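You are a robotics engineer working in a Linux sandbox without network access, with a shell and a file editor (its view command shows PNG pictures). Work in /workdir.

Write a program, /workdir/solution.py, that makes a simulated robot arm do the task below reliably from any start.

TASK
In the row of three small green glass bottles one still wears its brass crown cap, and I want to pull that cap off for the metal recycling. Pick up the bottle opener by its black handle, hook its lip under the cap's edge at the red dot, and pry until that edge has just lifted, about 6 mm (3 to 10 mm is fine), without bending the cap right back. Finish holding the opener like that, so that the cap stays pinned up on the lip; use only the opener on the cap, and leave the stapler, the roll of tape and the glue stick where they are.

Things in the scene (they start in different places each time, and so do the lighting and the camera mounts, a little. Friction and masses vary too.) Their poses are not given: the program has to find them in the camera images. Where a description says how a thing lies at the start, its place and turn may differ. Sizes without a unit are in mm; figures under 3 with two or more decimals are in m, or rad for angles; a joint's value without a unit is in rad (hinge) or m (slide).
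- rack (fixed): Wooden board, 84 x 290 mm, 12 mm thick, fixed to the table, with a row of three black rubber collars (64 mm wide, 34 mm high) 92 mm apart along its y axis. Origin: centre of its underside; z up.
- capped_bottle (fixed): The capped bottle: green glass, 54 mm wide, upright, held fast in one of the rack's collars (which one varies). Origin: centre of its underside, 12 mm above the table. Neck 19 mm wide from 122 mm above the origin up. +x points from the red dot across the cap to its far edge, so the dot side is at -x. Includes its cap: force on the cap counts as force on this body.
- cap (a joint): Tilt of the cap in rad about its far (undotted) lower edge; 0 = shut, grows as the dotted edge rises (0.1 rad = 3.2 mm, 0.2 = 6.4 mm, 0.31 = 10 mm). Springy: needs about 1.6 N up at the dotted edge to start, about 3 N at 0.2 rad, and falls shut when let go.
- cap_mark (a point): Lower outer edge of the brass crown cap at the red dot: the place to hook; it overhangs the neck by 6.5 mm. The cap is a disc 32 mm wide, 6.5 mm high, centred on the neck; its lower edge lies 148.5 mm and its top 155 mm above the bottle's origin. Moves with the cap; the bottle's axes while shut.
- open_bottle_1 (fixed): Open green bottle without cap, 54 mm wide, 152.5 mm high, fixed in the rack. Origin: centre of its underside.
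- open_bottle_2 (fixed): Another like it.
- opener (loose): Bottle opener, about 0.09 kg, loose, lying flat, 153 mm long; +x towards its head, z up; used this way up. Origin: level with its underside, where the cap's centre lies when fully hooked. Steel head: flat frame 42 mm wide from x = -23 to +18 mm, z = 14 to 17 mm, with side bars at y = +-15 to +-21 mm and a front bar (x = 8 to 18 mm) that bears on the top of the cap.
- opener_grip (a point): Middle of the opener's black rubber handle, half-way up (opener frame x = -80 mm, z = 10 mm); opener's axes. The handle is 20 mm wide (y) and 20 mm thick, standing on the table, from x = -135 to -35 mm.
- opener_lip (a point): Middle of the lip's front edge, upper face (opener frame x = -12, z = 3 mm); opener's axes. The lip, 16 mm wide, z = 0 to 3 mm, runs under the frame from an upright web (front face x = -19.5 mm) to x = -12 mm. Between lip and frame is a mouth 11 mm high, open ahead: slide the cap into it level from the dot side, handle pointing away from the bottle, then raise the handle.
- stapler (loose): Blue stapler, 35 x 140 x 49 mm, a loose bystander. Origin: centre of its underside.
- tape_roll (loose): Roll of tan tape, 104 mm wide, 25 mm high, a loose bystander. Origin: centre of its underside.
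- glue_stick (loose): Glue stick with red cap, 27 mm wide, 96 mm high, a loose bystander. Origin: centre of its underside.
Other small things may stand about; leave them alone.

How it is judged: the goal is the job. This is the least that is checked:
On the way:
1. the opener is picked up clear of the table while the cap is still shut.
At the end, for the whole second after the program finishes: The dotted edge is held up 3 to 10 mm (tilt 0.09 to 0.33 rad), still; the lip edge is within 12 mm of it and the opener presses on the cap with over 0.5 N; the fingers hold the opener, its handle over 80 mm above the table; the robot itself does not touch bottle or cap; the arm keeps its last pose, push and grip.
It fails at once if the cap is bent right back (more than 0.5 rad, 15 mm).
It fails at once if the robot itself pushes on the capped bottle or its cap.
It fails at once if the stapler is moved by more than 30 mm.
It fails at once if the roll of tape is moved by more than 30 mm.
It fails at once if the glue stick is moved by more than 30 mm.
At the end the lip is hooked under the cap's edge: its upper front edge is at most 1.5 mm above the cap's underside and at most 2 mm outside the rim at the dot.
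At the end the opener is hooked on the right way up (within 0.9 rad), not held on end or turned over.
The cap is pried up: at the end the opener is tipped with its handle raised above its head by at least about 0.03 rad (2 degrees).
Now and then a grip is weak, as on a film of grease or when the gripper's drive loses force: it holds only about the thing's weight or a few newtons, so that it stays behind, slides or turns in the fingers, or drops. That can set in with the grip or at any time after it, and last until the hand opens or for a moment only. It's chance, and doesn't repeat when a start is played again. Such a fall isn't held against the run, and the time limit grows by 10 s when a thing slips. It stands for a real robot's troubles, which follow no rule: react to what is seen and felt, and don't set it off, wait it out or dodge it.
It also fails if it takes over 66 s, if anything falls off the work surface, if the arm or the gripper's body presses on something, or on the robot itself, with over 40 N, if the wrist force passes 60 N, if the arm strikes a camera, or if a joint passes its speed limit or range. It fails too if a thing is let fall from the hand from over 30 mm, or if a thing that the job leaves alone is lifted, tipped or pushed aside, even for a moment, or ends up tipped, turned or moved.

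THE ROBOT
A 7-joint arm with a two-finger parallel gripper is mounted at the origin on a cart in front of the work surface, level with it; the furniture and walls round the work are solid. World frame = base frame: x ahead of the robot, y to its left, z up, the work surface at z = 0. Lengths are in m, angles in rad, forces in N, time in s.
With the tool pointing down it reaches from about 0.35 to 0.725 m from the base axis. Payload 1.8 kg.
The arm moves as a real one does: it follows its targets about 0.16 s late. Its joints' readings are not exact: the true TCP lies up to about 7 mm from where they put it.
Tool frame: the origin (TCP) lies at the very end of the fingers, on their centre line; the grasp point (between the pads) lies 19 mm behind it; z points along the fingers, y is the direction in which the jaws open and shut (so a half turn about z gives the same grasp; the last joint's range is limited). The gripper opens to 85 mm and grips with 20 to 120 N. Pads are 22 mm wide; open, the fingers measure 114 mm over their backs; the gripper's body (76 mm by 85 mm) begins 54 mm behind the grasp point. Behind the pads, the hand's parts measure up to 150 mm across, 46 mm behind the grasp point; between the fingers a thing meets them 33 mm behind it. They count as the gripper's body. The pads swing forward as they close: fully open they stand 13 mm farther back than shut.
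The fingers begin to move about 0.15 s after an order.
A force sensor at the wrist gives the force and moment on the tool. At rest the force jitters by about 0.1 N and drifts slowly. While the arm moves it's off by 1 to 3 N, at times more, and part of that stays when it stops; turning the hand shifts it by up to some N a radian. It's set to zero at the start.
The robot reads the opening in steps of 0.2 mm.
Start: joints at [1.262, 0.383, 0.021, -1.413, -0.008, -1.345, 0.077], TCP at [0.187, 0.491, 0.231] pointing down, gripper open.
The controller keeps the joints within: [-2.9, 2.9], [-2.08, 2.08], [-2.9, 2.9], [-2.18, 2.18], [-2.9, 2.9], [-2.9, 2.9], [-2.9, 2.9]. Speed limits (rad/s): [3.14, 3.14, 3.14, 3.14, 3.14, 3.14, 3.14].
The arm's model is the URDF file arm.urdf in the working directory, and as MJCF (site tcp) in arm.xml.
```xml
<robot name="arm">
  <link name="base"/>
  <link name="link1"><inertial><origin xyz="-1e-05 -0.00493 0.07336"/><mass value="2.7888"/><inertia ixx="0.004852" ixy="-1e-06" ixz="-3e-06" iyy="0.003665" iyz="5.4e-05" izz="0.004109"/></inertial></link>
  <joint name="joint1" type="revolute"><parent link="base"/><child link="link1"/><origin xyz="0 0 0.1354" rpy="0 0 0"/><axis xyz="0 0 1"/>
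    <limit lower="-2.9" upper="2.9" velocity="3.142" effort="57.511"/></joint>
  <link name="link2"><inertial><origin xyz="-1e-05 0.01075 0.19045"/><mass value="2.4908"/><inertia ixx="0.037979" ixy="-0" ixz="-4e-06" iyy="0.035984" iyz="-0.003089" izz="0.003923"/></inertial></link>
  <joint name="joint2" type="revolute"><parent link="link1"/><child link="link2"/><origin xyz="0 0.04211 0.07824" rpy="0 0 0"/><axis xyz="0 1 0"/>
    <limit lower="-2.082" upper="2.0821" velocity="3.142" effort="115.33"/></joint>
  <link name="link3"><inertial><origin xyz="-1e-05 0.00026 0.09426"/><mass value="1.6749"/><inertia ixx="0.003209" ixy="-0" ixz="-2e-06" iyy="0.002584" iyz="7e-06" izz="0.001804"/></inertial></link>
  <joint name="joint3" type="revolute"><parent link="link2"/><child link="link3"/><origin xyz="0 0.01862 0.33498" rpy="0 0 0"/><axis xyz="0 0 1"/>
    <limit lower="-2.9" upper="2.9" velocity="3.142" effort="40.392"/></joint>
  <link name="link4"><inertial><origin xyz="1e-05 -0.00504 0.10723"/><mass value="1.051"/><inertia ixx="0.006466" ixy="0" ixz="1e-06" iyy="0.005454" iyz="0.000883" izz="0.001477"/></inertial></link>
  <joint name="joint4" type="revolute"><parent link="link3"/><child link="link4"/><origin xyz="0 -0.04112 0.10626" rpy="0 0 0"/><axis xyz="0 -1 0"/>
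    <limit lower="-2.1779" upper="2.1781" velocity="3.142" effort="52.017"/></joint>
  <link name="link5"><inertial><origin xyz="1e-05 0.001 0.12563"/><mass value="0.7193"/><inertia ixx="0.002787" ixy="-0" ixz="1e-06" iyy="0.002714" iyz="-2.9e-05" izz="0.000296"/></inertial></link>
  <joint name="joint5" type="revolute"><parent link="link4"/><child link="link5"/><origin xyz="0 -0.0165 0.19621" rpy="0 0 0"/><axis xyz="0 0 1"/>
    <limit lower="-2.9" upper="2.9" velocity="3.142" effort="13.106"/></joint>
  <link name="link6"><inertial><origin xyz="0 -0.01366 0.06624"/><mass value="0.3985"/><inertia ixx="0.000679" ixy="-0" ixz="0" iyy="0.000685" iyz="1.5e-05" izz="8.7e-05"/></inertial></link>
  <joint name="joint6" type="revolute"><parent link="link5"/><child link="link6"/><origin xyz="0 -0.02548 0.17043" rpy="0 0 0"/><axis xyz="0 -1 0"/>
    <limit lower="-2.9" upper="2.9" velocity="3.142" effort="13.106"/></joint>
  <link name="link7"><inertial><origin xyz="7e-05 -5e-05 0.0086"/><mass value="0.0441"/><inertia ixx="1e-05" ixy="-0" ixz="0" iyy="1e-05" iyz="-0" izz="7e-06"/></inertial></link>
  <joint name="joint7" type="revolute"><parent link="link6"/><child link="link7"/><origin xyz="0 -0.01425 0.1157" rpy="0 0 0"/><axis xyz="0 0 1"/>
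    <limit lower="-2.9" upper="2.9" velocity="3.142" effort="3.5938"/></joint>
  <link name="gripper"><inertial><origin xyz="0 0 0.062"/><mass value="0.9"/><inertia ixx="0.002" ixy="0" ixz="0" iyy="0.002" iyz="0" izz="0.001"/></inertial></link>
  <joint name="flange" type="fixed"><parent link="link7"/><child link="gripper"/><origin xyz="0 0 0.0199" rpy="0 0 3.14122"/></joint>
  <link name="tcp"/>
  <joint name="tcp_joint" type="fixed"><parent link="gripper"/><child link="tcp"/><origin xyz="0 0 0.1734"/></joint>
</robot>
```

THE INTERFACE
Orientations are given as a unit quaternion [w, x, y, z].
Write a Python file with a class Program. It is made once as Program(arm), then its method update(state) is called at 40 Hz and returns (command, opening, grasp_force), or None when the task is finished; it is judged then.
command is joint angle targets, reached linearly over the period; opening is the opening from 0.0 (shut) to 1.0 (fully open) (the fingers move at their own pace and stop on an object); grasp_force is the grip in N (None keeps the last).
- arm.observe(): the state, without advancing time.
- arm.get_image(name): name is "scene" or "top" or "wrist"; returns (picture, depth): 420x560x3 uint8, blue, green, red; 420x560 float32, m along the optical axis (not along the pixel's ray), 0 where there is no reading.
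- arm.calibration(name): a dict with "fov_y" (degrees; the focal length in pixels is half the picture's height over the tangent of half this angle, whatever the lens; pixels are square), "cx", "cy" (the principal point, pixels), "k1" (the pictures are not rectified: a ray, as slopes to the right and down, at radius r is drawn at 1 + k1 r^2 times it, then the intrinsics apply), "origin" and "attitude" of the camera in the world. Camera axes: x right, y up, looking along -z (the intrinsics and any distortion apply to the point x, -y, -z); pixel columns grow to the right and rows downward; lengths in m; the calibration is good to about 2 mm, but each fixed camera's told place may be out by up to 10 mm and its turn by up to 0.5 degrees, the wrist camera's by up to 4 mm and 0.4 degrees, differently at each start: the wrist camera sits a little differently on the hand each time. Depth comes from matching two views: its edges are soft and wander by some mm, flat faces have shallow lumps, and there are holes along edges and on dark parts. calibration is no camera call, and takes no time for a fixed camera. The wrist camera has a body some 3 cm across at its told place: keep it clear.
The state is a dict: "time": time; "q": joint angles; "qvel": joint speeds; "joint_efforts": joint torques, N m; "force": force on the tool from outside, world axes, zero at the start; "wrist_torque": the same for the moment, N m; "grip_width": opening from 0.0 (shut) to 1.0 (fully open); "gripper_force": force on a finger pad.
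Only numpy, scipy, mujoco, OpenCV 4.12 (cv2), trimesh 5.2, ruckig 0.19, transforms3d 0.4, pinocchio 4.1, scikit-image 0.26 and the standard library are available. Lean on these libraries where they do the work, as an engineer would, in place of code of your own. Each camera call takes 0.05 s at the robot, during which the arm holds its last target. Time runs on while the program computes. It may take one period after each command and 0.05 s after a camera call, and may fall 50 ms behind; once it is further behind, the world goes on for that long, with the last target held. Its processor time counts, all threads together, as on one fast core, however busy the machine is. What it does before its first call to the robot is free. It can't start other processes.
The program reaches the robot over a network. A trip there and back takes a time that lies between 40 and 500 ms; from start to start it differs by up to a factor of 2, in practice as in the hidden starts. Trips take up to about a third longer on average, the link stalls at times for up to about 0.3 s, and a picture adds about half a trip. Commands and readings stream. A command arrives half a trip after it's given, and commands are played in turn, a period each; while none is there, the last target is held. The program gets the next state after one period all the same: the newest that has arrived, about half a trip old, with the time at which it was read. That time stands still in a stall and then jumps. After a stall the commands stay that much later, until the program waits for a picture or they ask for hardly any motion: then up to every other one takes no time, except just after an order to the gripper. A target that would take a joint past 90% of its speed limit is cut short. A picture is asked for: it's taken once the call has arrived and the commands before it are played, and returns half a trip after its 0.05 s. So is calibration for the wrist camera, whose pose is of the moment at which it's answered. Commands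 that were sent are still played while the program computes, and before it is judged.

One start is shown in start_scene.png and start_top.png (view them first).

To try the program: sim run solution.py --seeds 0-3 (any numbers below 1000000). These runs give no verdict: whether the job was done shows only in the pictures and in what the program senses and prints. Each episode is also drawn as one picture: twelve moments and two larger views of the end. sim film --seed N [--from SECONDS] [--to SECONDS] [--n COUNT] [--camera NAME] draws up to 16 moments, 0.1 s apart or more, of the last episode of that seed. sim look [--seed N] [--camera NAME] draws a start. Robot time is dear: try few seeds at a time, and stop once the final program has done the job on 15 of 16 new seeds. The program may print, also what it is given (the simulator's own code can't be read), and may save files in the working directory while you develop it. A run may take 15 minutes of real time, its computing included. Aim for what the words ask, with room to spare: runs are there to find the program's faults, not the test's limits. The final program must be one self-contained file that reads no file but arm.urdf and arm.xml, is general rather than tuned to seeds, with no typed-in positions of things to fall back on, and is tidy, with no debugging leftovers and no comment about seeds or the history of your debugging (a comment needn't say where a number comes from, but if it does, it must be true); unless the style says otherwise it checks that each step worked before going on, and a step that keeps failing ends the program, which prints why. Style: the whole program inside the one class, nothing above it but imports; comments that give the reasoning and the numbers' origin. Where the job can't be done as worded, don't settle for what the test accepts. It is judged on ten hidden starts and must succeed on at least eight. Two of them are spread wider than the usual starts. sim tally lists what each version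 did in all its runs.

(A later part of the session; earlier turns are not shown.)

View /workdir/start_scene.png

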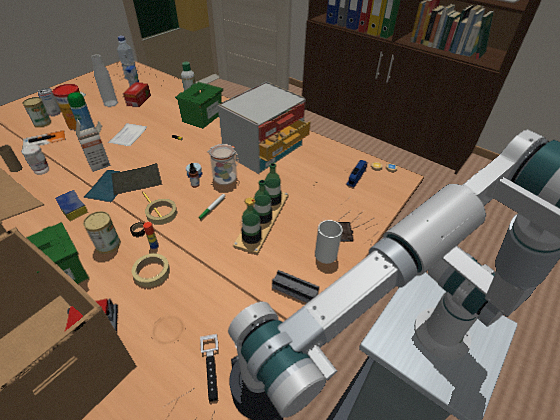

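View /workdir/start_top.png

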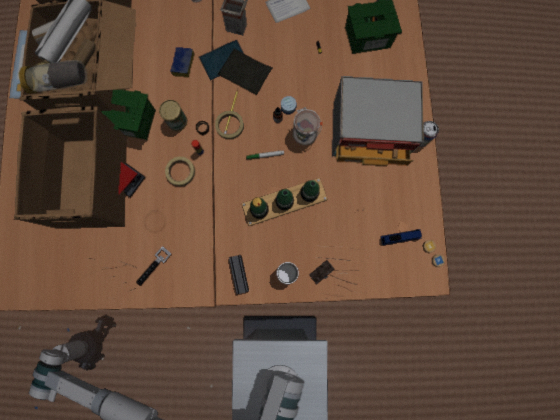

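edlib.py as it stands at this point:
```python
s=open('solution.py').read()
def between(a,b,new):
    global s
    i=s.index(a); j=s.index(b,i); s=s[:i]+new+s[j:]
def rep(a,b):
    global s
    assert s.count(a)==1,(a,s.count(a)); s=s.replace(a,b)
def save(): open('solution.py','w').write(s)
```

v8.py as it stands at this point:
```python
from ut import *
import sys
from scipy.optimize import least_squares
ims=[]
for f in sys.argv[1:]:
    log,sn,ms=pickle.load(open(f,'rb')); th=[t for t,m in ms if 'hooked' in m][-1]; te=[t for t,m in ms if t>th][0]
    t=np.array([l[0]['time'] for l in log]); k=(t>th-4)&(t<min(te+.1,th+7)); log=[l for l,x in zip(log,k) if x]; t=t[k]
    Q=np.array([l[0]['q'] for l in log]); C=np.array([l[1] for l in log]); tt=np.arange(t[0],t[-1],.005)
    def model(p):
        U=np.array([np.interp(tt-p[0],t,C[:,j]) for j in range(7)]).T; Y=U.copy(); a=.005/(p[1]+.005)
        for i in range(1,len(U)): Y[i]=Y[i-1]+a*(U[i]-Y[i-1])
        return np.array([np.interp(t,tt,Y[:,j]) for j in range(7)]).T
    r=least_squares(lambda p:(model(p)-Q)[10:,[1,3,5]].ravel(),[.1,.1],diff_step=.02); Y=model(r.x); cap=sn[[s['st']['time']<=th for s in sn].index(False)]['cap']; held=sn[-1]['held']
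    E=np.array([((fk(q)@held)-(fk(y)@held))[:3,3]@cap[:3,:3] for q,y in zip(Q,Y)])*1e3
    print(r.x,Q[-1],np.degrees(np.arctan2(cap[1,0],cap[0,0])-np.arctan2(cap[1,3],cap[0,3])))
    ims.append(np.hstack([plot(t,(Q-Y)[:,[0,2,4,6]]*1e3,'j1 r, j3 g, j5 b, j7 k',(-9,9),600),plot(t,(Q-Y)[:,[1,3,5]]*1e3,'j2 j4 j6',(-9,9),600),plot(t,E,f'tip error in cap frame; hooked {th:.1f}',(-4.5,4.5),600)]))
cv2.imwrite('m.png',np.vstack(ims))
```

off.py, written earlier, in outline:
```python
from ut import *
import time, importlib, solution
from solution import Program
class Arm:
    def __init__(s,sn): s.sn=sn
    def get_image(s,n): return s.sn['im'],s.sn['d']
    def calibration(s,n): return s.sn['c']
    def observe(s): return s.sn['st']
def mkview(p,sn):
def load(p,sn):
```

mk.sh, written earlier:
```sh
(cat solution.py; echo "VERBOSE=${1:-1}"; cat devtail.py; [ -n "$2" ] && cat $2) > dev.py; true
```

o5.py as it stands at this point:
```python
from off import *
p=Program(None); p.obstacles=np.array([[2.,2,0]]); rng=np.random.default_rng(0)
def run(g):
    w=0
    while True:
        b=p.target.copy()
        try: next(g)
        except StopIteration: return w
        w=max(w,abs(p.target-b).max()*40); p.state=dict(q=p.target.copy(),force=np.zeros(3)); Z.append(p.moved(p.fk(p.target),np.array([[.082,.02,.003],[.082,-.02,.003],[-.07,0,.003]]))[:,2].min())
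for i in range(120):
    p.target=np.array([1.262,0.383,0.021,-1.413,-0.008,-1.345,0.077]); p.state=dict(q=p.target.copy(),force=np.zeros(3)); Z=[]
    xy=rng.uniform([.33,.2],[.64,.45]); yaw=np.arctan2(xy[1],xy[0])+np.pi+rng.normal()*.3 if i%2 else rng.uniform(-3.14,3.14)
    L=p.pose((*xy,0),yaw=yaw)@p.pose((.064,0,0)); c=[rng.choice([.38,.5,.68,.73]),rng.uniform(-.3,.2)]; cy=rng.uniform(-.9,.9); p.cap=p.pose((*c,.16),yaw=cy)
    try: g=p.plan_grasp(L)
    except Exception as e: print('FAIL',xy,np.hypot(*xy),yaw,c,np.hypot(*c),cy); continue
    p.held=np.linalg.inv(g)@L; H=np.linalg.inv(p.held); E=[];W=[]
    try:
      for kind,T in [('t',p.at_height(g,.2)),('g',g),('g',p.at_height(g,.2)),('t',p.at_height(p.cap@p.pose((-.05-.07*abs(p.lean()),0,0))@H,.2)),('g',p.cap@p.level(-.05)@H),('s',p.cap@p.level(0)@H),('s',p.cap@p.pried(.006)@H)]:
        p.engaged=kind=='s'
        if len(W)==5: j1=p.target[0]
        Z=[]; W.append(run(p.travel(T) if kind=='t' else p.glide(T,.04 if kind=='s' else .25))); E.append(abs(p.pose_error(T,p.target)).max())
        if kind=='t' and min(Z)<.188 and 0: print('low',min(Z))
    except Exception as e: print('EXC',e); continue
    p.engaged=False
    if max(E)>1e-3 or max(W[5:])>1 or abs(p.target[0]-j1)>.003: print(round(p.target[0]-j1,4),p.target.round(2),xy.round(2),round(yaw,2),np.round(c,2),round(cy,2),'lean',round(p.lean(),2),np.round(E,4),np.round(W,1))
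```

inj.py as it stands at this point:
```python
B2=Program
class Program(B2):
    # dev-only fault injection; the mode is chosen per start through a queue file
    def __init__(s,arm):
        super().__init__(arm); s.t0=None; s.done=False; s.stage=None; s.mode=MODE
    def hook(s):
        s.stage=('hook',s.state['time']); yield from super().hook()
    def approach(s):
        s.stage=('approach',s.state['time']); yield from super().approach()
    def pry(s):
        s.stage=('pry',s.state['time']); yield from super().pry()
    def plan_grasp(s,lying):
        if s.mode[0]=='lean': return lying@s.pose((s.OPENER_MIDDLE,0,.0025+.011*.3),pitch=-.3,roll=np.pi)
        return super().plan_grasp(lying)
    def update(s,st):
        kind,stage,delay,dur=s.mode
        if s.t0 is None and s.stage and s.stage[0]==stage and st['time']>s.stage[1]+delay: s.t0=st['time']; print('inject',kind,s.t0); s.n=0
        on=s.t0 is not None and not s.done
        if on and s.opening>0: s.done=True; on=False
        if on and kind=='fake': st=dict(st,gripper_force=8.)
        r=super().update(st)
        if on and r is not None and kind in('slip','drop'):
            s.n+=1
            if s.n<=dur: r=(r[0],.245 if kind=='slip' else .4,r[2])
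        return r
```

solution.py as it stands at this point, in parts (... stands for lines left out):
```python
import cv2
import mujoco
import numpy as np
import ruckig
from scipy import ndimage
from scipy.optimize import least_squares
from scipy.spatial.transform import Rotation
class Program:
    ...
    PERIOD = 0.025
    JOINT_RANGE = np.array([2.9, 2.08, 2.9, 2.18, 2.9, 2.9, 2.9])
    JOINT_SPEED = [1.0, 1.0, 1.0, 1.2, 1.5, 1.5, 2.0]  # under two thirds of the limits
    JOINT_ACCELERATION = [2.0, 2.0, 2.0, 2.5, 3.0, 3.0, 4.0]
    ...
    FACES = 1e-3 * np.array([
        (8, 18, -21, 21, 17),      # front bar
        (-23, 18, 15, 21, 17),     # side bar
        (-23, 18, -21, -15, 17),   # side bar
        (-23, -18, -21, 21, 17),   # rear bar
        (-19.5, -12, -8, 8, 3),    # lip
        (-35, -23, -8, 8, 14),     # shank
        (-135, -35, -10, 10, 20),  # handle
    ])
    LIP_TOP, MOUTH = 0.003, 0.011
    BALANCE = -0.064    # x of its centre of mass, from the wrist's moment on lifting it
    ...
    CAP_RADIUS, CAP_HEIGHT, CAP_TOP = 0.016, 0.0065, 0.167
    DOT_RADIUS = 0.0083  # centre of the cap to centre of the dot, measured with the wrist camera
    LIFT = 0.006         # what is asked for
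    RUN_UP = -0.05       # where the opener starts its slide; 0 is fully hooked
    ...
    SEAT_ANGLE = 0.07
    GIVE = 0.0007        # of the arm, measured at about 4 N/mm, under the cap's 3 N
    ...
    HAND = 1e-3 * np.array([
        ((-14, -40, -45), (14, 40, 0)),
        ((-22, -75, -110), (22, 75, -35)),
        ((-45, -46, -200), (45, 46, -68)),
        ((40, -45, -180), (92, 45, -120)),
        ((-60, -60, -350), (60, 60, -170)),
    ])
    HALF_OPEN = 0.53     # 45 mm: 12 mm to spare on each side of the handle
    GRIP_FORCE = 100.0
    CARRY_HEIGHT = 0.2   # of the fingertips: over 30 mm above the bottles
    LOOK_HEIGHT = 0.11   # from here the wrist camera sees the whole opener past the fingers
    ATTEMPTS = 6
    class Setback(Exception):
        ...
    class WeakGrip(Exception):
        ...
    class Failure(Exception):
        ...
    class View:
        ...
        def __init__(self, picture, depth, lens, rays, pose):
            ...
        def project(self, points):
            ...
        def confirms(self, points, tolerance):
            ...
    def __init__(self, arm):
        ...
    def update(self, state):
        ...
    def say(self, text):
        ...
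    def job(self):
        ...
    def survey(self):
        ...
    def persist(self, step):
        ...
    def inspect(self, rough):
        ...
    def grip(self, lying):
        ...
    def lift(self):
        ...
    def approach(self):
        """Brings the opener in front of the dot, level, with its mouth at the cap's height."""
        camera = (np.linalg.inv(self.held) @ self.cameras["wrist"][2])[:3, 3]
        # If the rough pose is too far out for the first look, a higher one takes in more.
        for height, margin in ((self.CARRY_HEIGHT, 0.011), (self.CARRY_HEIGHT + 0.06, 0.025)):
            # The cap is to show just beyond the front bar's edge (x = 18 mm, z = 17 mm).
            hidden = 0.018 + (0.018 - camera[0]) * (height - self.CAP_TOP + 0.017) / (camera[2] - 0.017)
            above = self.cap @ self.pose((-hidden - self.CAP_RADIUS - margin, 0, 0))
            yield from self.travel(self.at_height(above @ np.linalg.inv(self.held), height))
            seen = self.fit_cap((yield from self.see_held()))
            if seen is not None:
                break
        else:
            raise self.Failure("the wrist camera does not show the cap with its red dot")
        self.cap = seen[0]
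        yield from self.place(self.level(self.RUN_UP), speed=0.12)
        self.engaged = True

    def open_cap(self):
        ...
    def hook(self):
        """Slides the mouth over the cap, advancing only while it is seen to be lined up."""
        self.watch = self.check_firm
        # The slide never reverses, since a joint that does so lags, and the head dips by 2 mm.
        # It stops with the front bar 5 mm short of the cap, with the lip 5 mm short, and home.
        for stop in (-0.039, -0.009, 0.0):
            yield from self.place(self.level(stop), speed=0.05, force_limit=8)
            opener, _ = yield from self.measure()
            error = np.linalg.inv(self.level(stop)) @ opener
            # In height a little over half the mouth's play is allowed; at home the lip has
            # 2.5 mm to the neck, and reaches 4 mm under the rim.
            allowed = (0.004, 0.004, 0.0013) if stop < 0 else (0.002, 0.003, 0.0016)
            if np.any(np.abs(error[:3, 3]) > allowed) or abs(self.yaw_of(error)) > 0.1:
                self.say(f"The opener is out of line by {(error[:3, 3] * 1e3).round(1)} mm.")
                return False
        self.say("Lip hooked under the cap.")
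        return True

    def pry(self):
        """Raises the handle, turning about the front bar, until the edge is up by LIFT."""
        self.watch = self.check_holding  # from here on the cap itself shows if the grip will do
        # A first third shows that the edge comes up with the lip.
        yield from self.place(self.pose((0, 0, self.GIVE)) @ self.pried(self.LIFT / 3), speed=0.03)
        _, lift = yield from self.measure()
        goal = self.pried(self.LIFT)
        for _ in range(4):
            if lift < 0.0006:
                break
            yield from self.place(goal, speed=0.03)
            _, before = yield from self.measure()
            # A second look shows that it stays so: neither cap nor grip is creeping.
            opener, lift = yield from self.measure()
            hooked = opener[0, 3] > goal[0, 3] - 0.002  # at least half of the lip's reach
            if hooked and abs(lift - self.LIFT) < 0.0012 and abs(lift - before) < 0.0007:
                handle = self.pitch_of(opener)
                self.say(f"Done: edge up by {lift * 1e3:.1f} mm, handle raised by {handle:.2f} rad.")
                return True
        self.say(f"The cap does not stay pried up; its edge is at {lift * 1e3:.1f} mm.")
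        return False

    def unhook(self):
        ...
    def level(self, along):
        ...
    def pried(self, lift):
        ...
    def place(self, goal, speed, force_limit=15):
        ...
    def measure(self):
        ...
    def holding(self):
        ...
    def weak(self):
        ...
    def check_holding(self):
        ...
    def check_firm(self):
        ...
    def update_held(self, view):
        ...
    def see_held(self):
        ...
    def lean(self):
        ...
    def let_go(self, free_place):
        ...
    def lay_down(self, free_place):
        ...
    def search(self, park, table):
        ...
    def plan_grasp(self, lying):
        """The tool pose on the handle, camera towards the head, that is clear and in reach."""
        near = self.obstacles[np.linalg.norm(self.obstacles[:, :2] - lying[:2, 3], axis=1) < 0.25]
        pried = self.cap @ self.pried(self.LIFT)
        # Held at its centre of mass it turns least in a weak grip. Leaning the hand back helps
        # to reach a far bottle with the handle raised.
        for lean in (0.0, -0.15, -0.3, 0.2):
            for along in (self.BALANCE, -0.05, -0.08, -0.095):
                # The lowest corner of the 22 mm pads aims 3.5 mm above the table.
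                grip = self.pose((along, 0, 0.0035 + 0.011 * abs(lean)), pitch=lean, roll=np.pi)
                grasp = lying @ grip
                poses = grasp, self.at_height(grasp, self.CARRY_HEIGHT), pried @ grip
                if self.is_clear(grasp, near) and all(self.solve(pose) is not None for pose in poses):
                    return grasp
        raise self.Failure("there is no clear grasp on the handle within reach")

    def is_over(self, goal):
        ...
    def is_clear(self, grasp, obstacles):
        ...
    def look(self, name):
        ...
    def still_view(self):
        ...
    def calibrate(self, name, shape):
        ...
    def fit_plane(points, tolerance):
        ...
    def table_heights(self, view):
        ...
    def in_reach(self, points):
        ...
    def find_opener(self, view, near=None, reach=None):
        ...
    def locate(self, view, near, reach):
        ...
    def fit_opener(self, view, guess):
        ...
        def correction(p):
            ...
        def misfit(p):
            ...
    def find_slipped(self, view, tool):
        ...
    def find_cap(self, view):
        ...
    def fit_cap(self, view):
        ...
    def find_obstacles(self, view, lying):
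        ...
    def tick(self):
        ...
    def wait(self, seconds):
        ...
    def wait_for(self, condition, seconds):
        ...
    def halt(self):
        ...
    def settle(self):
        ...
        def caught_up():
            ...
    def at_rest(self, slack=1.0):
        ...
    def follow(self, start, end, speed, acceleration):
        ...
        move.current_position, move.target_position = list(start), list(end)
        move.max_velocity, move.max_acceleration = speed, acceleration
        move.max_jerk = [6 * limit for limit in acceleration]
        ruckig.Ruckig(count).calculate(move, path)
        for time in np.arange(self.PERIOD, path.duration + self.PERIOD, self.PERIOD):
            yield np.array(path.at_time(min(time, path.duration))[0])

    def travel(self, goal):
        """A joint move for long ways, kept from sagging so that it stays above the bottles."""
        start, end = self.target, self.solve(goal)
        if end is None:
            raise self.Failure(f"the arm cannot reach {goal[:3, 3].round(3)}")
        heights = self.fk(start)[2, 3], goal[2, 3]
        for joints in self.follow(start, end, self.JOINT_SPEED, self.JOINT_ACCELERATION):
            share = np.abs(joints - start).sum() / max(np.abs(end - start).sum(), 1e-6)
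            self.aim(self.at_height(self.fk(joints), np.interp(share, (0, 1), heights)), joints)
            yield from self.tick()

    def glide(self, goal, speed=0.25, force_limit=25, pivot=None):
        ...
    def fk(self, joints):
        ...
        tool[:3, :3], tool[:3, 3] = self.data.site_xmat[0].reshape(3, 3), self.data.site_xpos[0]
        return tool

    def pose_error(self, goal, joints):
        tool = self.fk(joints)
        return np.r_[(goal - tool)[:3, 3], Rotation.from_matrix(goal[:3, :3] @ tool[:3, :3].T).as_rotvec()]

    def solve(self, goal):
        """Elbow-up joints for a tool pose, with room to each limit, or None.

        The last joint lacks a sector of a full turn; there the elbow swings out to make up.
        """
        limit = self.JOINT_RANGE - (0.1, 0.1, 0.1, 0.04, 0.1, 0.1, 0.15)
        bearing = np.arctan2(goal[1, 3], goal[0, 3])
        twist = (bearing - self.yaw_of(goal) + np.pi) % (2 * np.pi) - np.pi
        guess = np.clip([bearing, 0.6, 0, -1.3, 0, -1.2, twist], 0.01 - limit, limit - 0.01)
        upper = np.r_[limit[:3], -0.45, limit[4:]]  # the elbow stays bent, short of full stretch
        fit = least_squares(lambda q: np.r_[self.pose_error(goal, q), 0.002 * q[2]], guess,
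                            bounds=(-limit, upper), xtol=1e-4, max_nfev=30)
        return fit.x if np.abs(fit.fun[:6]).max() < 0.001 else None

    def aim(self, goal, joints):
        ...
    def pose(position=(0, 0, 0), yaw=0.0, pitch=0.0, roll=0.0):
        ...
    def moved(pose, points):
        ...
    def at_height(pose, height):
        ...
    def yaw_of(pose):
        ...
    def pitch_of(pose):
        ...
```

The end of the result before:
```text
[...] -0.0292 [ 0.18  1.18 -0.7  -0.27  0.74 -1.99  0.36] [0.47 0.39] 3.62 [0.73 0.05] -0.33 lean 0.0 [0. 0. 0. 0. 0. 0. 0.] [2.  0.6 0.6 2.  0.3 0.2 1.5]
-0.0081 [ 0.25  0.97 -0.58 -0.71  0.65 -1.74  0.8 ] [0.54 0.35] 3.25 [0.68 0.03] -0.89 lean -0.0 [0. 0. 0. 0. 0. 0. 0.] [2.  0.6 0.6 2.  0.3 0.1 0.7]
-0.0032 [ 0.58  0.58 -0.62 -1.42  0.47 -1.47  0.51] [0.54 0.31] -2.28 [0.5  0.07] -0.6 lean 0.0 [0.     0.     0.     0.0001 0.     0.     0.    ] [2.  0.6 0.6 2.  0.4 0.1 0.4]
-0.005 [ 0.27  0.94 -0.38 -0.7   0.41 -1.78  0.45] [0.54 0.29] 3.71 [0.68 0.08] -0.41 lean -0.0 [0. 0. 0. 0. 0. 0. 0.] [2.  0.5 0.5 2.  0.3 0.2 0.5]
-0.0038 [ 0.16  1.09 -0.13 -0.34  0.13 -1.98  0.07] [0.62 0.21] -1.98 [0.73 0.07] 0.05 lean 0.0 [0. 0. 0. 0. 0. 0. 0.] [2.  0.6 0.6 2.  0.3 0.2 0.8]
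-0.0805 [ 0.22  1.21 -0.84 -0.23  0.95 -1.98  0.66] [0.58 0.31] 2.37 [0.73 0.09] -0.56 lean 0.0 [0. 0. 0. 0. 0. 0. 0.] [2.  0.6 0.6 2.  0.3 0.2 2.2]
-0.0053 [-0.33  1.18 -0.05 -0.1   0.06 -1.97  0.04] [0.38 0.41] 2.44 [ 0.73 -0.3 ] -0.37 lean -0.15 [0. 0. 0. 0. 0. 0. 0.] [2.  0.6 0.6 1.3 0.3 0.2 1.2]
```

```bash
cd /workdir; python - <<'E'
from edlib import *
rep('''        yield from self.place(self.level(self.RUN_UP), speed=0.12)
''','''        # The base joint goes now to where it is needed at the end, as it is to rest from here on.
        hand = np.linalg.inv(self.held)
        final = self.solve(self.cap @ self.pried(self.LIFT) @ hand)
        base = None if final is None else final[0]
        yield from self.travel(self.cap @ self.level(self.RUN_UP) @ hand, base)
''')
rep('''    def travel(self, goal):
        """A joint move for long ways, kept from sagging so that it stays above the bottles."""
        start, end = self.target, self.solve(goal)''','''    def travel(self, goal, base=None):
        """A joint move, kept from sagging so that on long ways it stays above the bottles."""
        start, end = self.target, self.solve(goal, base)''')
rep('''    def solve(self, goal):''','''    def solve(self, goal, base=None):''')
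rep('''        The last joint lacks a sector of a full turn; there the elbow swings out to make up.
''','''        The elbow only swings out of the upright plane to give a wanted angle of the base joint,
        or to make up for the sector of a full turn that the last joint lacks.
''')
between('''        fit = least_squares(lambda q''','''        return fit.x if''','''
        def misfit(joints):
            posture = 0.002 * joints[2] if base is None else 0.02 * (joints[0] - base)
            return np.r_[self.pose_error(goal, joints), posture]

        fit = least_squares(misfit, guess, bounds=(-limit, upper), xtol=1e-4, max_nfev=30)
''')
save()
s=open('o5.py').read()
s=s.replace("('g',p.cap@p.level(-.05)@H)","('b',p.cap@p.level(-.05)@H)").replace("p.travel(T) if kind=='t' else","p.travel(T) if kind=='t' else p.travel(T,p.solve(p.cap@p.pried(.006)@H)[0]) if kind=='b' else").replace("j1=p.target[0]","j1=p.target[0]; qs=p.target.copy()").replace("p.target.round(2),","qs.round(2),")
open('o5.py','w').write(s)
E
OMP_NUM_THREADS=1 python o5.py
```

```text
0.008 [-0.43  0.81  0.12 -0.89 -0.09 -1.45 -0.99] [0.33 0.41] -2.93 [ 0.73 -0.21] 0.65 lean -0.0 [0. 0. 0. 0. 0. 0. 0.] [2.  0.6 0.6 1.  0.4 0.2 1. ]
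0.0054 [ 0.15  0.71  0.12 -1.08 -0.08 -1.36 -0.61] [0.54 0.36] 0.72 [0.73 0.2 ] 0.87 lean -0.0 [0. 0. 0. 0. 0. 0. 0.] [1.  0.6 0.6 0.8 0.3 0.1 0.8]
0.0047 [-0.31  0.85 -0.35 -0.91  0.26 -1.42 -1.18] [0.45 0.42] -1.71 [ 0.68 -0.26] 0.6 lean -0.0 [0. 0. 0. 0. 0. 0. 0.] [2.  0.6 0.6 2.  0.7 0.1 0.4]
0.0031 [-0.05  0.74 -0.33 -1.1   0.23 -1.34 -1.19] [0.59 0.22] 3.75 [ 0.68 -0.08] 0.84 lean 0.0 [0. 0. 0. 0. 0. 0. 0.] [2.  0.5 0.5 2.  0.7 0.1 0.4]
0.0062 [ 0.01  0.69  0.68 -1.2  -0.42 -1.39  0.88] [0.42 0.3 ] 2.0 [0.73 0.18] -0.24 lean 0.0 [0. 0. 0. 0. 0. 0. 0.] [2.  0.6 0.6 2.  1.  0.2 1.2]
-0.0034 [ 0.11  0.77  0.53 -0.99 -0.36 -1.46  1.43] [0.61 0.21] 2.03 [0.73 0.11] -0.88 lean -0.0 [0. 0. 0. 0. 0. 0. 0.] [1.9 0.6 0.6 2.  0.9 0.1 0.5]
0.0112 [-0.52  0.71  0.32 -1.07 -0.21 -1.38 -0.54] [0.62 0.39] 2.27 [ 0.73 -0.23] 0.31 lean 0.0 [0.0001 0.     0.     0.     0.     0.     0.    ] [2.  0.7 0.7 1.  0.7 0.1 1.7]
0.0102 [-0.56  0.94  0.16 -0.63  0.02 -1.54 -1.34] [0.51 0.25] 0.16 [ 0.73 -0.26] 0.87 lean -0.15 [0.     0.     0.     0.0001 0.     0.     0.    ] [1.  0.6 0.6 1.3 0.3 0.2 1. ]
0.0037 [-0.03  0.82 -0.31 -0.95  0.23 -1.4  -1.02] [0.56 0.22] -0.66 [ 0.73 -0.06] 0.74 lean 0.0 [0. 0. 0. 0. 0. 0. 0.] [1.  0.6 0.6 2.  0.6 0.1 0.4]
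0.0046 [-0.53  0.67  0.61 -1.23 -0.49 -1.25  0.86] [0.57 0.43] 3.79 [ 0.73 -0.26] -0.77 lean -0.15 [0.0002 0.     0.     0.     0.     0.     0.    ] [1.9 0.7 0.7 2.  0.9 0.2 1. ]
0.0048 [ 0.02  0.79  0.88 -1.08 -0.58 -1.5   1.34] [0.51 0.25] 1.94 [0.73 0.19] -0.57 lean -0.0 [0. 0. 0. 0. 0. 0. 0.] [2.  0.6 0.6 2.  1.  0.1 1. ]
0.0053 [-0.16  0.77 -0.02 -0.97  0.02 -1.4  -0.86] [0.64 0.4 ] 3.33 [ 0.73 -0.09] 0.68 lean 0.0 [0.0002 0.     0.     0.     0.     0.     0.    ] [2.  0.7 0.7 2.  0.4 0.1 0.7]
0.005 [-0.25  0.75  0.   -1.01 -0.   -1.38 -0.78] [0.36 0.38] 1.82 [ 0.73 -0.14] 0.53 lean -0.0 [0. 0. 0. 0. 0. 0. 0.] [1.7 0.6 0.6 1.  0.4 0.1 0.7]
0.006 [-0.11  0.86 -0.21 -0.85  0.16 -1.45 -1.13] [0.58 0.45] 4.11 [ 0.73 -0.09] 0.86 lean -0.0 [0.0009 0.     0.     0.     0.     0.     0.    ] [2.  0.6 0.6 2.  0.5 0.1 0.6]
0.0058 [ 0.06  0.66  0.27 -1.16 -0.17 -1.34 -0.27] [0.54 0.41] 1.62 [0.73 0.16] 0.58 lean 0.0 [0. 0. 0. 0. 0. 0. 0.] [1.4 0.6 0.6 0.8 0.6 0.2 1. ]
0.0052 [-0.44  0.67  0.61 -1.21 -0.37 -1.37  0.76] [0.49 0.41] -0.08 [ 0.73 -0.17] -0.62 lean -0.0 [0. 0. 0. 0. 0. 0. 0.] [1.  0.6 0.6 1.  1.  0.2 1.1]
0.0053 [ 0.1   0.72  0.11 -1.06 -0.07 -1.37 -0.63] [0.48 0.25] 3.05 [0.73 0.15] 0.83 lean 0.0 [0. 0. 0. 0. 0. 0. 0.] [2.  0.6 0.6 2.  0.3 0.1 0.8]
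EXC the arm cannot reach [0.267 0.023 0.158]
0.0035 [-0.03  0.8  -0.28 -0.97  0.2  -1.39 -0.98] [0.37 0.22] -1.11 [ 0.73 -0.06] 0.71 lean 0.0 [0. 0. 0. 0. 0. 0. 0.] [2.  0.6 0.6 1.8 0.6 0.1 0.4]
0.0049 [-0.55  0.62  0.39 -1.25 -0.27 -1.16  0.22] [0.38 0.41] 2.44 [ 0.73 -0.3 ] -0.37 lean -0.15 [0. 0. 0. 0. 0. 0. 0.] [2.  0.6 0.6 1.3 0.7 0.2 1. ]
```

```bash
cd /workdir; python - <<'E'
from edlib import *
rep('''        pried = self.cap @ self.pried(self.LIFT)
''','''        at_cap = self.cap @ self.level(self.RUN_UP), self.cap @ self.pried(self.LIFT)
''')
rep('''poses = grasp, self.at_height(grasp, self.CARRY_HEIGHT), pried @ grip''','''poses = *(at_cap @ grip), grasp, self.at_height(grasp, self.CARRY_HEIGHT)''')
rep('''        at_cap = self.cap @ self.level(self.RUN_UP), self.cap @ self.pried(self.LIFT)
''','''        at_cap = self.cap @ np.array([self.level(self.RUN_UP), self.pried(self.LIFT)])
''')
rep('''Leaning the hand back helps
        # to reach a far bottle with the handle raised.''','''Leaning the hand back helps
        # to reach a far bottle with the handle raised, and leaning it forward a near one.''')
save()
E
OMP_NUM_THREADS=1 python o5.py | grep -E "EXC|FAIL"; sh mk.sh 1; sim run dev.py --seeds 102,103,11
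```

```text
EXC the arm cannot reach [0.267 0.023 0.158]
seed 102: ran (20.37 s, 1.48 s of it while the program computed)
  peaks (forces smoothed over 0.04 s; joint_speed as a share of its limit): {'wrist_N': 10.99, 'joint_speed': 0.29}
  printed:
    [  7.2 s] Opener picked up.
       12.6 op [-40.83   2.39  -5.08] ypr [-0.22  0.08  0.34] lift -0.00 hand [-64.35  -0.69   4.28] 0.001 cap [676.09 -58.9  161.47] F [ 0.46  0.31 -1.  ]
       14.5 op [-10.     1.41  -5.23] ypr [ 0.11  0.03 -0.07] lift -0.00 hand [-64.34  -0.93   4.35] 0.001 cap [676.27 -57.98 161.33] F [ 0.38  0.13 -0.98]
       15.6 op [ 1.08 -2.41 -5.47] ypr [-0.18 -0.06 -0.1 ] lift -0.37 hand [-64.23  -0.74   4.41] 0.002 cap [676.42 -58.27 161.58] F [ 0.38  0.15 -0.98]
    [ 15.6 s] Lip hooked under the cap.
       17.1 op [-0.02  0.2  -2.62] ypr [ 0.19  7.87 -0.08] lift 2.49 hand [-64.29  -0.7    4.41] -0.003 cap [675.93 -57.8  161.47] F [ 0.13  0.7  -3.37]
       18.6 op [ 0.22 -0.3  -0.83] ypr [-0.64 14.74  0.19] lift 6.26 hand [-64.37  -1.39   4.5 ] -0.002 cap [675.55 -57.37 161.32] F [ 0.15  0.94 -3.69]
       19.0 op [ 0.12 -0.49 -0.91] ypr [-0.95 14.82  0.05] lift 6.15 hand [-64.32  -1.54   4.41] -0.003 cap [675.58 -57.38 161.41] F [ 0.23  0.95 -4.06]
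    [ 19.0 s] Done: edge up by 6.2 mm, handle raised by 0.26 rad.
    data/run_1799221647.92.pkl
seed 103: ran (22.03 s, 1.29 s of it while the program computed)
  peaks (forces smoothed over 0.04 s; joint_speed as a share of its limit): {'wrist_N': 3.8, 'joint_speed': 0.65}
  printed:
    [  8.0 s] Opener picked up.
       14.1 op [-38.56  -0.46  -5.61] ypr [0.13 0.02 0.09] lift -0.00 hand [-63.9    1.41   3.7 ] 0.001 cap [ 628.95 -167.79  164.33] F [-0.62 -0.66 -1.24]
       15.8 op [-9.83 -1.01 -5.32] ypr [-0.51 -0.02 -0.07] lift -0.00 hand [-63.96   0.74   3.8 ] 0.002 cap [ 628.88 -167.06  164.35] F [ 0.03 -0.8  -1.11]
       16.9 op [-0.22 -0.08 -5.31] ypr [ 0.13  0.03 -0.15] lift -0.14 hand [-63.81   0.9    3.74] 0.001 cap [ 628.89 -167.01  164.46] F [-0.63 -0.75 -1.02]
    [ 16.9 s] Lip hooked under the cap.
       18.7 op [-0.29  0.65 -3.23] ypr [0.39 7.89 0.31] lift 1.89 hand [-63.78   0.94   3.78] -0.004 cap [ 628.87 -167.02  164.87] F [-0.32 -0.57 -3.23]
       20.2 op [-0.79 -0.43 -1.29] ypr [ 0.51 14.84  0.48] lift 5.67 hand [-63.88   1.6    3.85] -0.005 cap [ 628.81 -166.93  165.06] F [-0.56 -0.66 -3.93]
       20.6 op [-0.88 -0.49 -1.23] ypr [ 0.21 14.88 -0.04] lift 5.66 hand [-63.87   1.25   3.79] -0.005 cap [ 628.87 -166.79  165.1 ] F [-0.42 -1.01 -4.05]
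    [ 20.6 s] Done: edge up by 5.7 mm, handle raised by 0.26 rad.
    data/run_1799221652.47.pkl
seed 11: ran (26.22 s, 1.46 s of it while the program computed)
  peaks (forces smoothed over 0.04 s; joint_speed as a share of its limit): {'wrist_N': 4.09, 'joint_speed': 0.65}
  printed:
    [  7.2 s] Setback: the grip is weak.
    [ 12.9 s] Opener picked up.
       18.6 op [-39.6    0.22  -5.48] ypr [-0.   -0.02 -0.02] lift -0.00 hand [-63.92   0.56   4.09] 0.000 cap [ 413.8  -220.25  162.31] F [-1.2   1.47 -0.75]
       20.2 op [-9.   -0.65 -5.27] ypr [ 0.18 -0.02  0.03] lift -0.00 hand [-63.93   0.73   4.15] 0.001 cap [ 414.11 -219.64  162.3 ] F [-0.69  1.22 -0.63]
       21.3 op [-0.09 -0.19 -5.55] ypr [0.23 0.1  0.01] lift -0.34 hand [-63.88   1.11   4.08] -0.001 cap [ 414.15 -219.57  162.58] F [-1.    1.51 -0.75]
    [ 21.3 s] Lip hooked under the cap.
       22.9 op [-0.68  0.   -3.43] ypr [-0.4   7.86 -0.16] lift 1.51 hand [-63.8    0.66   4.11] -0.005 cap [ 414.1  -219.44  163.25] F [-1.16  1.58 -2.77]
       24.4 op [-0.5   0.24 -1.54] ypr [ 0.14 14.88  0.33] lift 5.52 hand [-63.81   0.73   4.17] -0.007 cap [ 413.96 -219.29  163.67] F [-1.27  2.01 -3.22]
       24.8 op [-0.62  0.17 -1.77] ypr [-0.01 14.85  0.32] lift 4.94 hand [-63.91   0.58   4.19] -0.006 cap [ 414.18 -219.33  163.88] F [-1.13  1.87 -3.24]
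    [ 24.8 s] Done: edge up by 4.9 mm, handle raised by 0.26 rad.
    data/run_1799221668.93.pkl
seed 11 drawn, picture: /workdir/pics/film_36_11.png
seed 102 drawn, picture: /workdir/pics/film_36_102.png
seed 103 drawn, picture: /workdir/pics/film_36_103.png
3 run
```

```bash
cd /workdir; python v8.py data/run_1799221647.92.pkl data/run_1799221652.47.pkl data/run_1799221668.93.pkl; python - <<'E'
from off import *
p=Program(None); p.obstacles=np.array([[2.,2,0]])
for c in ([.38,.04],[.38,0],[.4,0],[.4,.1],[.42,0]):
  p.cap=p.pose((*c,.16),yaw=.12); L=p.pose((.5,.3,0)); g=p.plan_grasp(L); H=np.linalg.inv(L)@g; b=p.solve(p.cap@p.pried(.006)@H)[0]
  print(c,show(H),b,p.solve(p.cap@p.level(-.05)@H),p.solve(p.cap@p.level(-.05)@H,b))
E
```

View /workdir/m.png

```text
[0.1225 0.0978] [-0.0991  0.8079  0.1256 -0.8408  0.0649 -1.6996  0.6422] -31.722462295479232
[0.1566 0.1006] [-0.1843  0.7408 -0.0027 -1.0027 -0.1675 -1.5889 -0.7182] 45.37742442654629
[0.1576 0.0959] [-0.0283  0.4846 -0.5622 -1.5497  0.2456 -1.4381 -0.1307] -1.5062682069473352
[0.38, 0.04] [-64.    0.    3.5] [  0.   0. 180.] 0.799825736405608 [ 1.6678  0.0571 -1.3137 -2.1027  0.0646 -1.0254  0.2012] None
[0.38, 0] [-64.    0.    3.5] [  0.   0. 180.] 0.526550300121845 [ 1.5192  0.0968 -1.3452 -2.1     0.1106 -1.0227 -0.0025] None
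[0.4, 0] [-64.    0.    3.5] [  0.   0. 180.] 0.6403627843344757 [ 1.141   0.122  -1.0509 -2.0595  0.1239 -1.0246 -0.0909] [ 0.6404 -0.0021 -0.5298 -2.1096 -0.0012 -1.0338 -0.0084]
[0.4, 0.1] [-64.    0.    3.5] [  0.   0. 180.] 0.6794151329258804 [ 1.1233  0.0679 -0.6989 -2.0611  0.0509 -1.0289  0.2797] [ 0.6794 -0.0063 -0.2564 -2.1138 -0.0019 -1.0339  0.3044]
[0.42, 0] [-64.    0.    3.5] [  0.   0. 180.] 0.6335456321313018 [ 0.8811  0.1293 -0.8252 -2.0284  0.1109 -1.0279 -0.1171] [ 0.6335  0.0623 -0.5567 -2.0587  0.0384 -1.0303 -0.0617]
```

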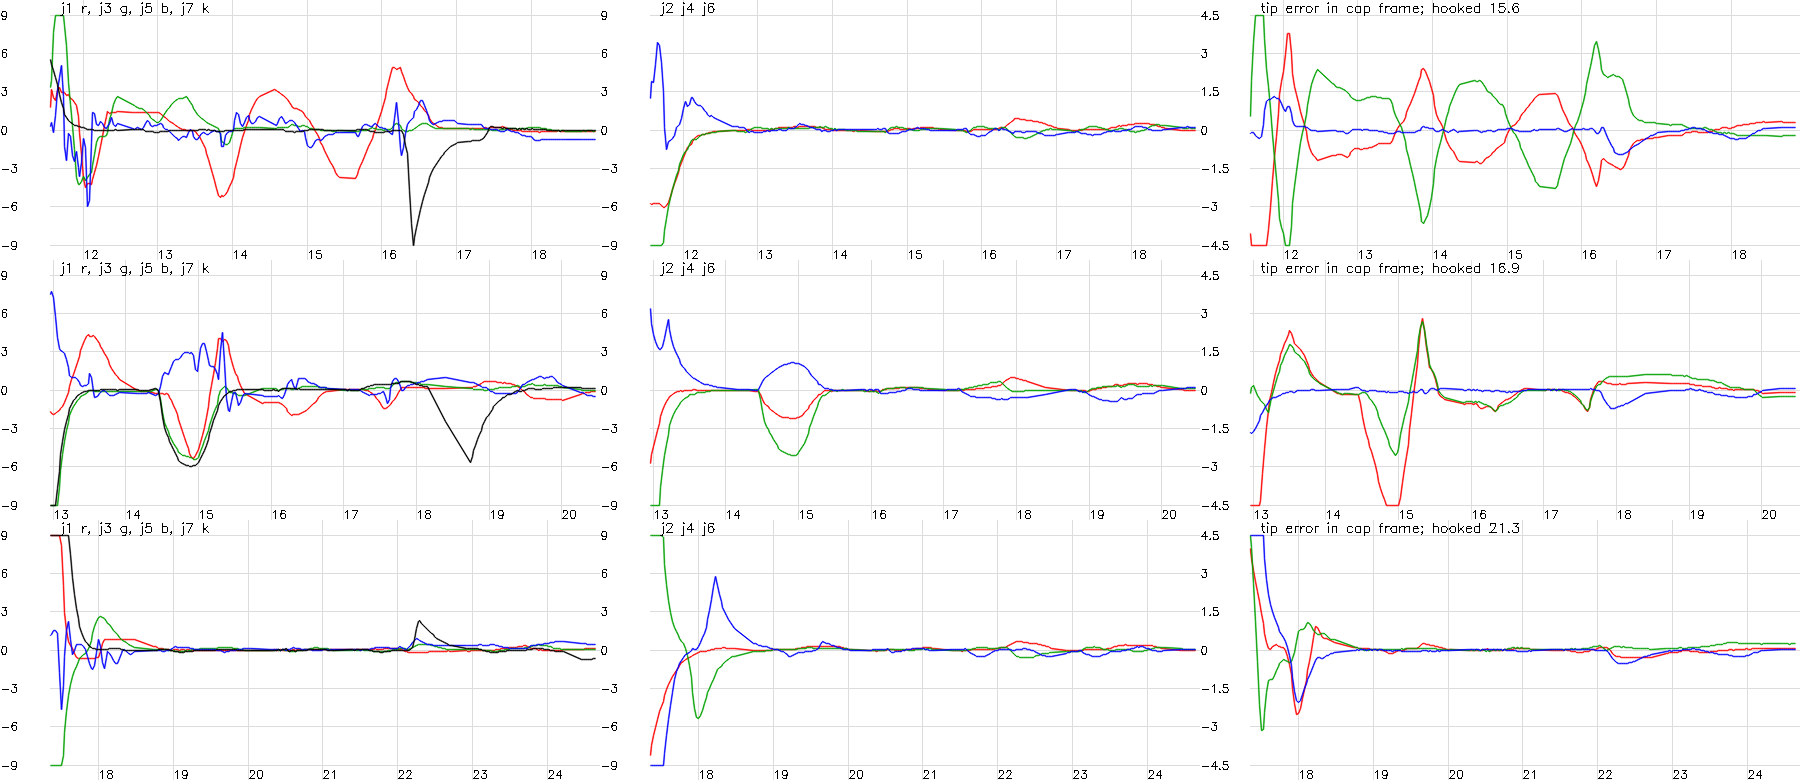

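```bash
cd /workdir; python - <<'E'
from edlib import *
between('''        guess = np.clip([bearing''','''        return fit.x if''','''        joints = np.clip([bearing, 0.6, 0, -1.3, 0, -1.2, twist], 0.01 - limit, limit - 0.01)
        upper = np.r_[limit[:3], -0.45, limit[4:]]  # the elbow stays bent, short of full stretch

        def misfit(joints, weight):
            posture = joints[2] if base is None else joints[0] - base
            return np.r_[self.pose_error(goal, joints), weight * posture]

        for weight in (0.1, 0.001):  # first settle the posture, then let it give way to the pose
            joints = least_squares(misfit, joints, bounds=(-limit, upper), args=(weight,),
                                   xtol=1e-3, max_nfev=20).x
''')
rep("return fit.x if np.abs(fit.fun[:6]).max() < 0.001 else None","return joints if np.abs(self.pose_error(goal, joints)).max() < 0.001 else None")
between('''            # In height a little over half''','''            if np.any(np.abs(error''','''            # In height a little over half the mouth's play is allowed, and sideways about half
            # the lip's half width. At home the lip has 2.5 mm to the neck and 4 mm under the rim.
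            allowed = (0.004, 0.0045, 0.0013) if stop < 0 else (0.0025, 0.0045, 0.0016)
''')
rep('''        for _ in range(4):
            if lift < 0.0006:''','''        for tolerance in (0.0008, 0.001, 0.0015, 0.002):  # all well inside the 3 to 10 mm wanted
            if lift < 0.0006:''')
rep("abs(lift - self.LIFT) < 0.0012","abs(lift - self.LIFT) < tolerance")
save()
s=open('inj.py').read().replace("    def pry(s):","    def lift(s):\n        s.stage=('lift',s.state['time']); yield from super().lift()\n    def pry(s):").replace("; yield from super().hook()","; return (yield from super().hook())").replace("; yield from super().pry()","; return (yield from super().pry())")
open('inj.py','w').write(s)
E
OMP_NUM_THREADS=1 python o5.py | cut -c1-170; python - <<'E'
from off import *
p=Program(None); p.obstacles=np.array([[2.,2,0]])
for c in ([.36,.04],[.38,0],[.4,0],[.41,-.22],[.6,0],[.72,-.25],[.78,0]):
  p.cap=p.pose((*c,.16),yaw=-.12); L=p.pose((.5,.3,0)); t=time.process_time(); g=p.plan_grasp(L); t=time.process_time()-t; H=np.linalg.inv(L)@g; b=p.solve(p.cap@p.pried(.006)@H)
  print(c,show(H),round(t,2),b.round(2),p.solve(p.cap@p.level(-.05)@H,b[0]).round(2))
E
```

```text
0.0056 [-0.28  0.87 -0.42 -0.87  0.46 -1.4  -1.27] [0.33 0.41] -2.93 [ 0.73 -0.21] 0.65 lean -0.15 [0. 0. 0. 0. 0. 0. 0.] [2.  0.6 0.6 1.  0.8 0.1 0.5]
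0.0048 [-0.29  0.86 -0.38 -0.9   0.29 -1.43 -1.19] [0.45 0.42] -1.71 [ 0.68 -0.26] 0.6 lean -0.0 [0. 0. 0. 0. 0. 0. 0.] [2.  0.6 0.6 2.  0.7 0.1 0.4]
0.0032 [-0.17  0.63  0.35 -1.22 -0.21 -1.32  0.27] [0.4 0.4] 2.66 [ 0.73 -0.03] -0.1 lean 0.0 [0. 0. 0. 0. 0. 0. 0.] [2.  0.6 0.6 2.  0.7 0.2 0.7]
0.0031 [-0.05  0.74 -0.33 -1.1   0.23 -1.34 -1.19] [0.59 0.22] 3.75 [ 0.68 -0.08] 0.84 lean 0.0 [0. 0. 0. 0. 0. 0. 0.] [2.  0.5 0.5 2.  0.7 0.1 0.4]
-0.0052 [ 0.2   0.76  0.39 -0.99 -0.27 -1.43  1.4 ] [0.61 0.21] 2.03 [0.73 0.11] -0.88 lean -0.0 [0. 0. 0. 0. 0. 0. 0.] [1.9 0.6 0.6 2.  0.7 0.1 0.5]
-0.0032 [ 0.32  0.61  0.22 -1.25 -0.13 -1.29  0.87] [0.6  0.42] 0.07 [0.68 0.2 ] -0.33 lean -0.0 [0. 0. 0. 0. 0. 0. 0.] [1.  0.7 0.7 0.8 0.5 0.2 0.5]
FAIL [0.617  0.3871] 0.7283343630691074 2.265204851959416 [np.float64(0.73), -0.22937672154948419] 0.7651886567303449 0.30611132876688474
FAIL [0.5093 0.2485] 0.5666910128973239 0.16341972132025617 [np.float64(0.73), -0.255532179876864] 0.7734317648976036 0.8674968476280712
0.0037 [-0.02  0.82 -0.32 -0.95  0.24 -1.4  -1.03] [0.56 0.22] -0.66 [ 0.73 -0.06] 0.74 lean 0.0 [0. 0. 0. 0. 0. 0. 0.] [1.  0.6 0.6 2.  0.7 0.1 0.4]
FAIL [0.5674 0.4288] 0.7112508068188061 3.786591811058503 [np.float64(0.73), -0.26321854733468397] 0.7760051569809193 -0.7734127435754075
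FAIL [0.6381 0.3953] 0.7506620173909636 3.329820213511063 [np.float64(0.73), -0.08868580178760938] 0.7353673717528615 0.679552030569233
-0.0037 [ 0.01  0.64  0.25 -1.19 -0.15 -1.32  0.94] [0.4  0.29] 3.56 [ 0.73 -0.03] -0.7 lean -0.0 [0.0009 0.     0.     0.     0.     0.     0.    ] [2.  0.6 0.6 2.  0.6 
FAIL [0.5845 0.4455] 0.734929459693591 4.105141668057343 [np.float64(0.73), -0.08794675727799356] 0.7352786084986522 0.8634396753173817
-0.0035 [-0.01  0.68  0.3  -1.14 -0.19 -1.35  1.  ] [0.55 0.27] 3.54 [ 0.73 -0.01] -0.73 lean -0.0 [0. 0. 0. 0. 0. 0. 0.] [2.  0.6 0.6 2.  0.6 0.2 0.6]
-0.003 [-0.    0.61  0.18 -1.25 -0.11 -1.29  0.67] [0.61 0.36] 4.01 [ 0.73 -0.04] -0.49 lean 0.0 [0. 0. 0. 0. 0. 0. 0.] [2.  0.6 0.6 2.  0.5 0.2 0.6]
-0.0031 [-0.17  0.62  0.16 -1.24 -0.1  -1.29  0.6 ] [0.49 0.41] -0.08 [ 0.73 -0.17] -0.62 lean -0.0 [0. 0. 0. 0. 0. 0. 0.] [1.1 0.6 0.6 1.  0.4 0.2 0.7]
-0.0033 [ 0.97 -0.05 -0.59 -2.14 -0.03 -1.04  0.28] [0.51 0.38] -2.21 [0.38 0.07] 0.12 lean 0.0 [0. 0. 0. 0. 0. 0. 0.] [2.  0.6 0.6 2.  1.  0.2 0.4]
-0.009 [ 0.99 -0.05 -0.68 -2.14 -0.04 -1.04  0.2 ] [0.53 0.27] 2.28 [0.38 0.04] 0.12 lean 0.0 [0. 0. 0. 0. 0. 0. 0.] [2.  0.6 0.6 2.  1.  0.2 0.7]
0.0033 [-0.02  0.81 -0.31 -0.96  0.22 -1.4  -0.99] [0.37 0.22] -1.11 [ 0.73 -0.06] 0.71 lean 0.0 [0. 0. 0. 0. 0. 0. 0.] [2.  0.7 0.7 2.  0.6 0.1 0.5]
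-0.0032 [ 0.08  0.61  0.31 -1.26 -0.18 -1.3   1.27] [0.54 0.35] 3.25 [0.68 0.03] -0.89 lean -0.0 [0. 0. 0. 0. 0. 0. 0.] [2.  0.6 0.6 2.  0.6 0.1 0.4]
0.0042 [-0.07  0.64  0.39 -1.22 -0.24 -1.33  0.27] [0.62 0.21] -1.98 [0.73 0.07] 0.05 lean 0.0 [0. 0. 0. 0. 0. 0. 0.] [2.  0.6 0.6 2.  0.7 0.2 0.9]
[0.36, 0.04] [-50.    0.    3.5] [  0.   0. 180.] 0.26 [ 0.19  0.16 -0.   -1.91  0.08 -1.33  0.28] [ 1.17 -0.05 -0.74 -2.14 -0.04 -1.04  0.57]
[0.38, 0] [-64.    0.    3.5] [  0.   0. 180.] 0.15 [ 0.09  0.16 -0.   -1.89  0.05 -1.34  0.19] [ 0.98 -0.05 -0.7  -2.14 -0.04 -1.04  0.42]
[0.4, 0] [-64.    0.    3.5] [  0.   0. 180.] 0.15 [ 0.08  0.2  -0.   -1.84  0.05 -1.35  0.19] [ 0.46 -0.04 -0.27 -2.14 -0.01 -1.04  0.32]
[0.41, -0.22] [-64.    0.    3.5] [  0.   0. 180.] 0.13 [-0.4   0.34 -0.   -1.67 -0.07 -1.38 -0.26] [-0.4   0.12 -0.11 -1.99  0.01 -1.04 -0.4 ]
[0.6, 0] [-64.    0.    3.5] [  0.   0. 180.] 0.12 [ 0.06  0.63  0.   -1.19  0.04 -1.58  0.17] [ 0.06  0.35  0.06 -1.67 -0.02 -1.12  0.25]
[0.72, -0.25] [-64.    0.    5.2] [  0.   -8.6 180. ] 0.47 [-0.29  0.99  0.   -0.5  -0.02 -1.76 -0.17] [-0.29  0.63 -0.07 -1.24  0.08 -1.13 -0.25]
[0.78, 0] [-80.    0.    5.2] [  0.   -8.6 180. ] 0.77 [ 0.06  1.    0.   -0.46  0.02 -1.79  0.18] [ 0.06  0.6   0.07 -1.28 -0.08 -1.12  0.26]
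```

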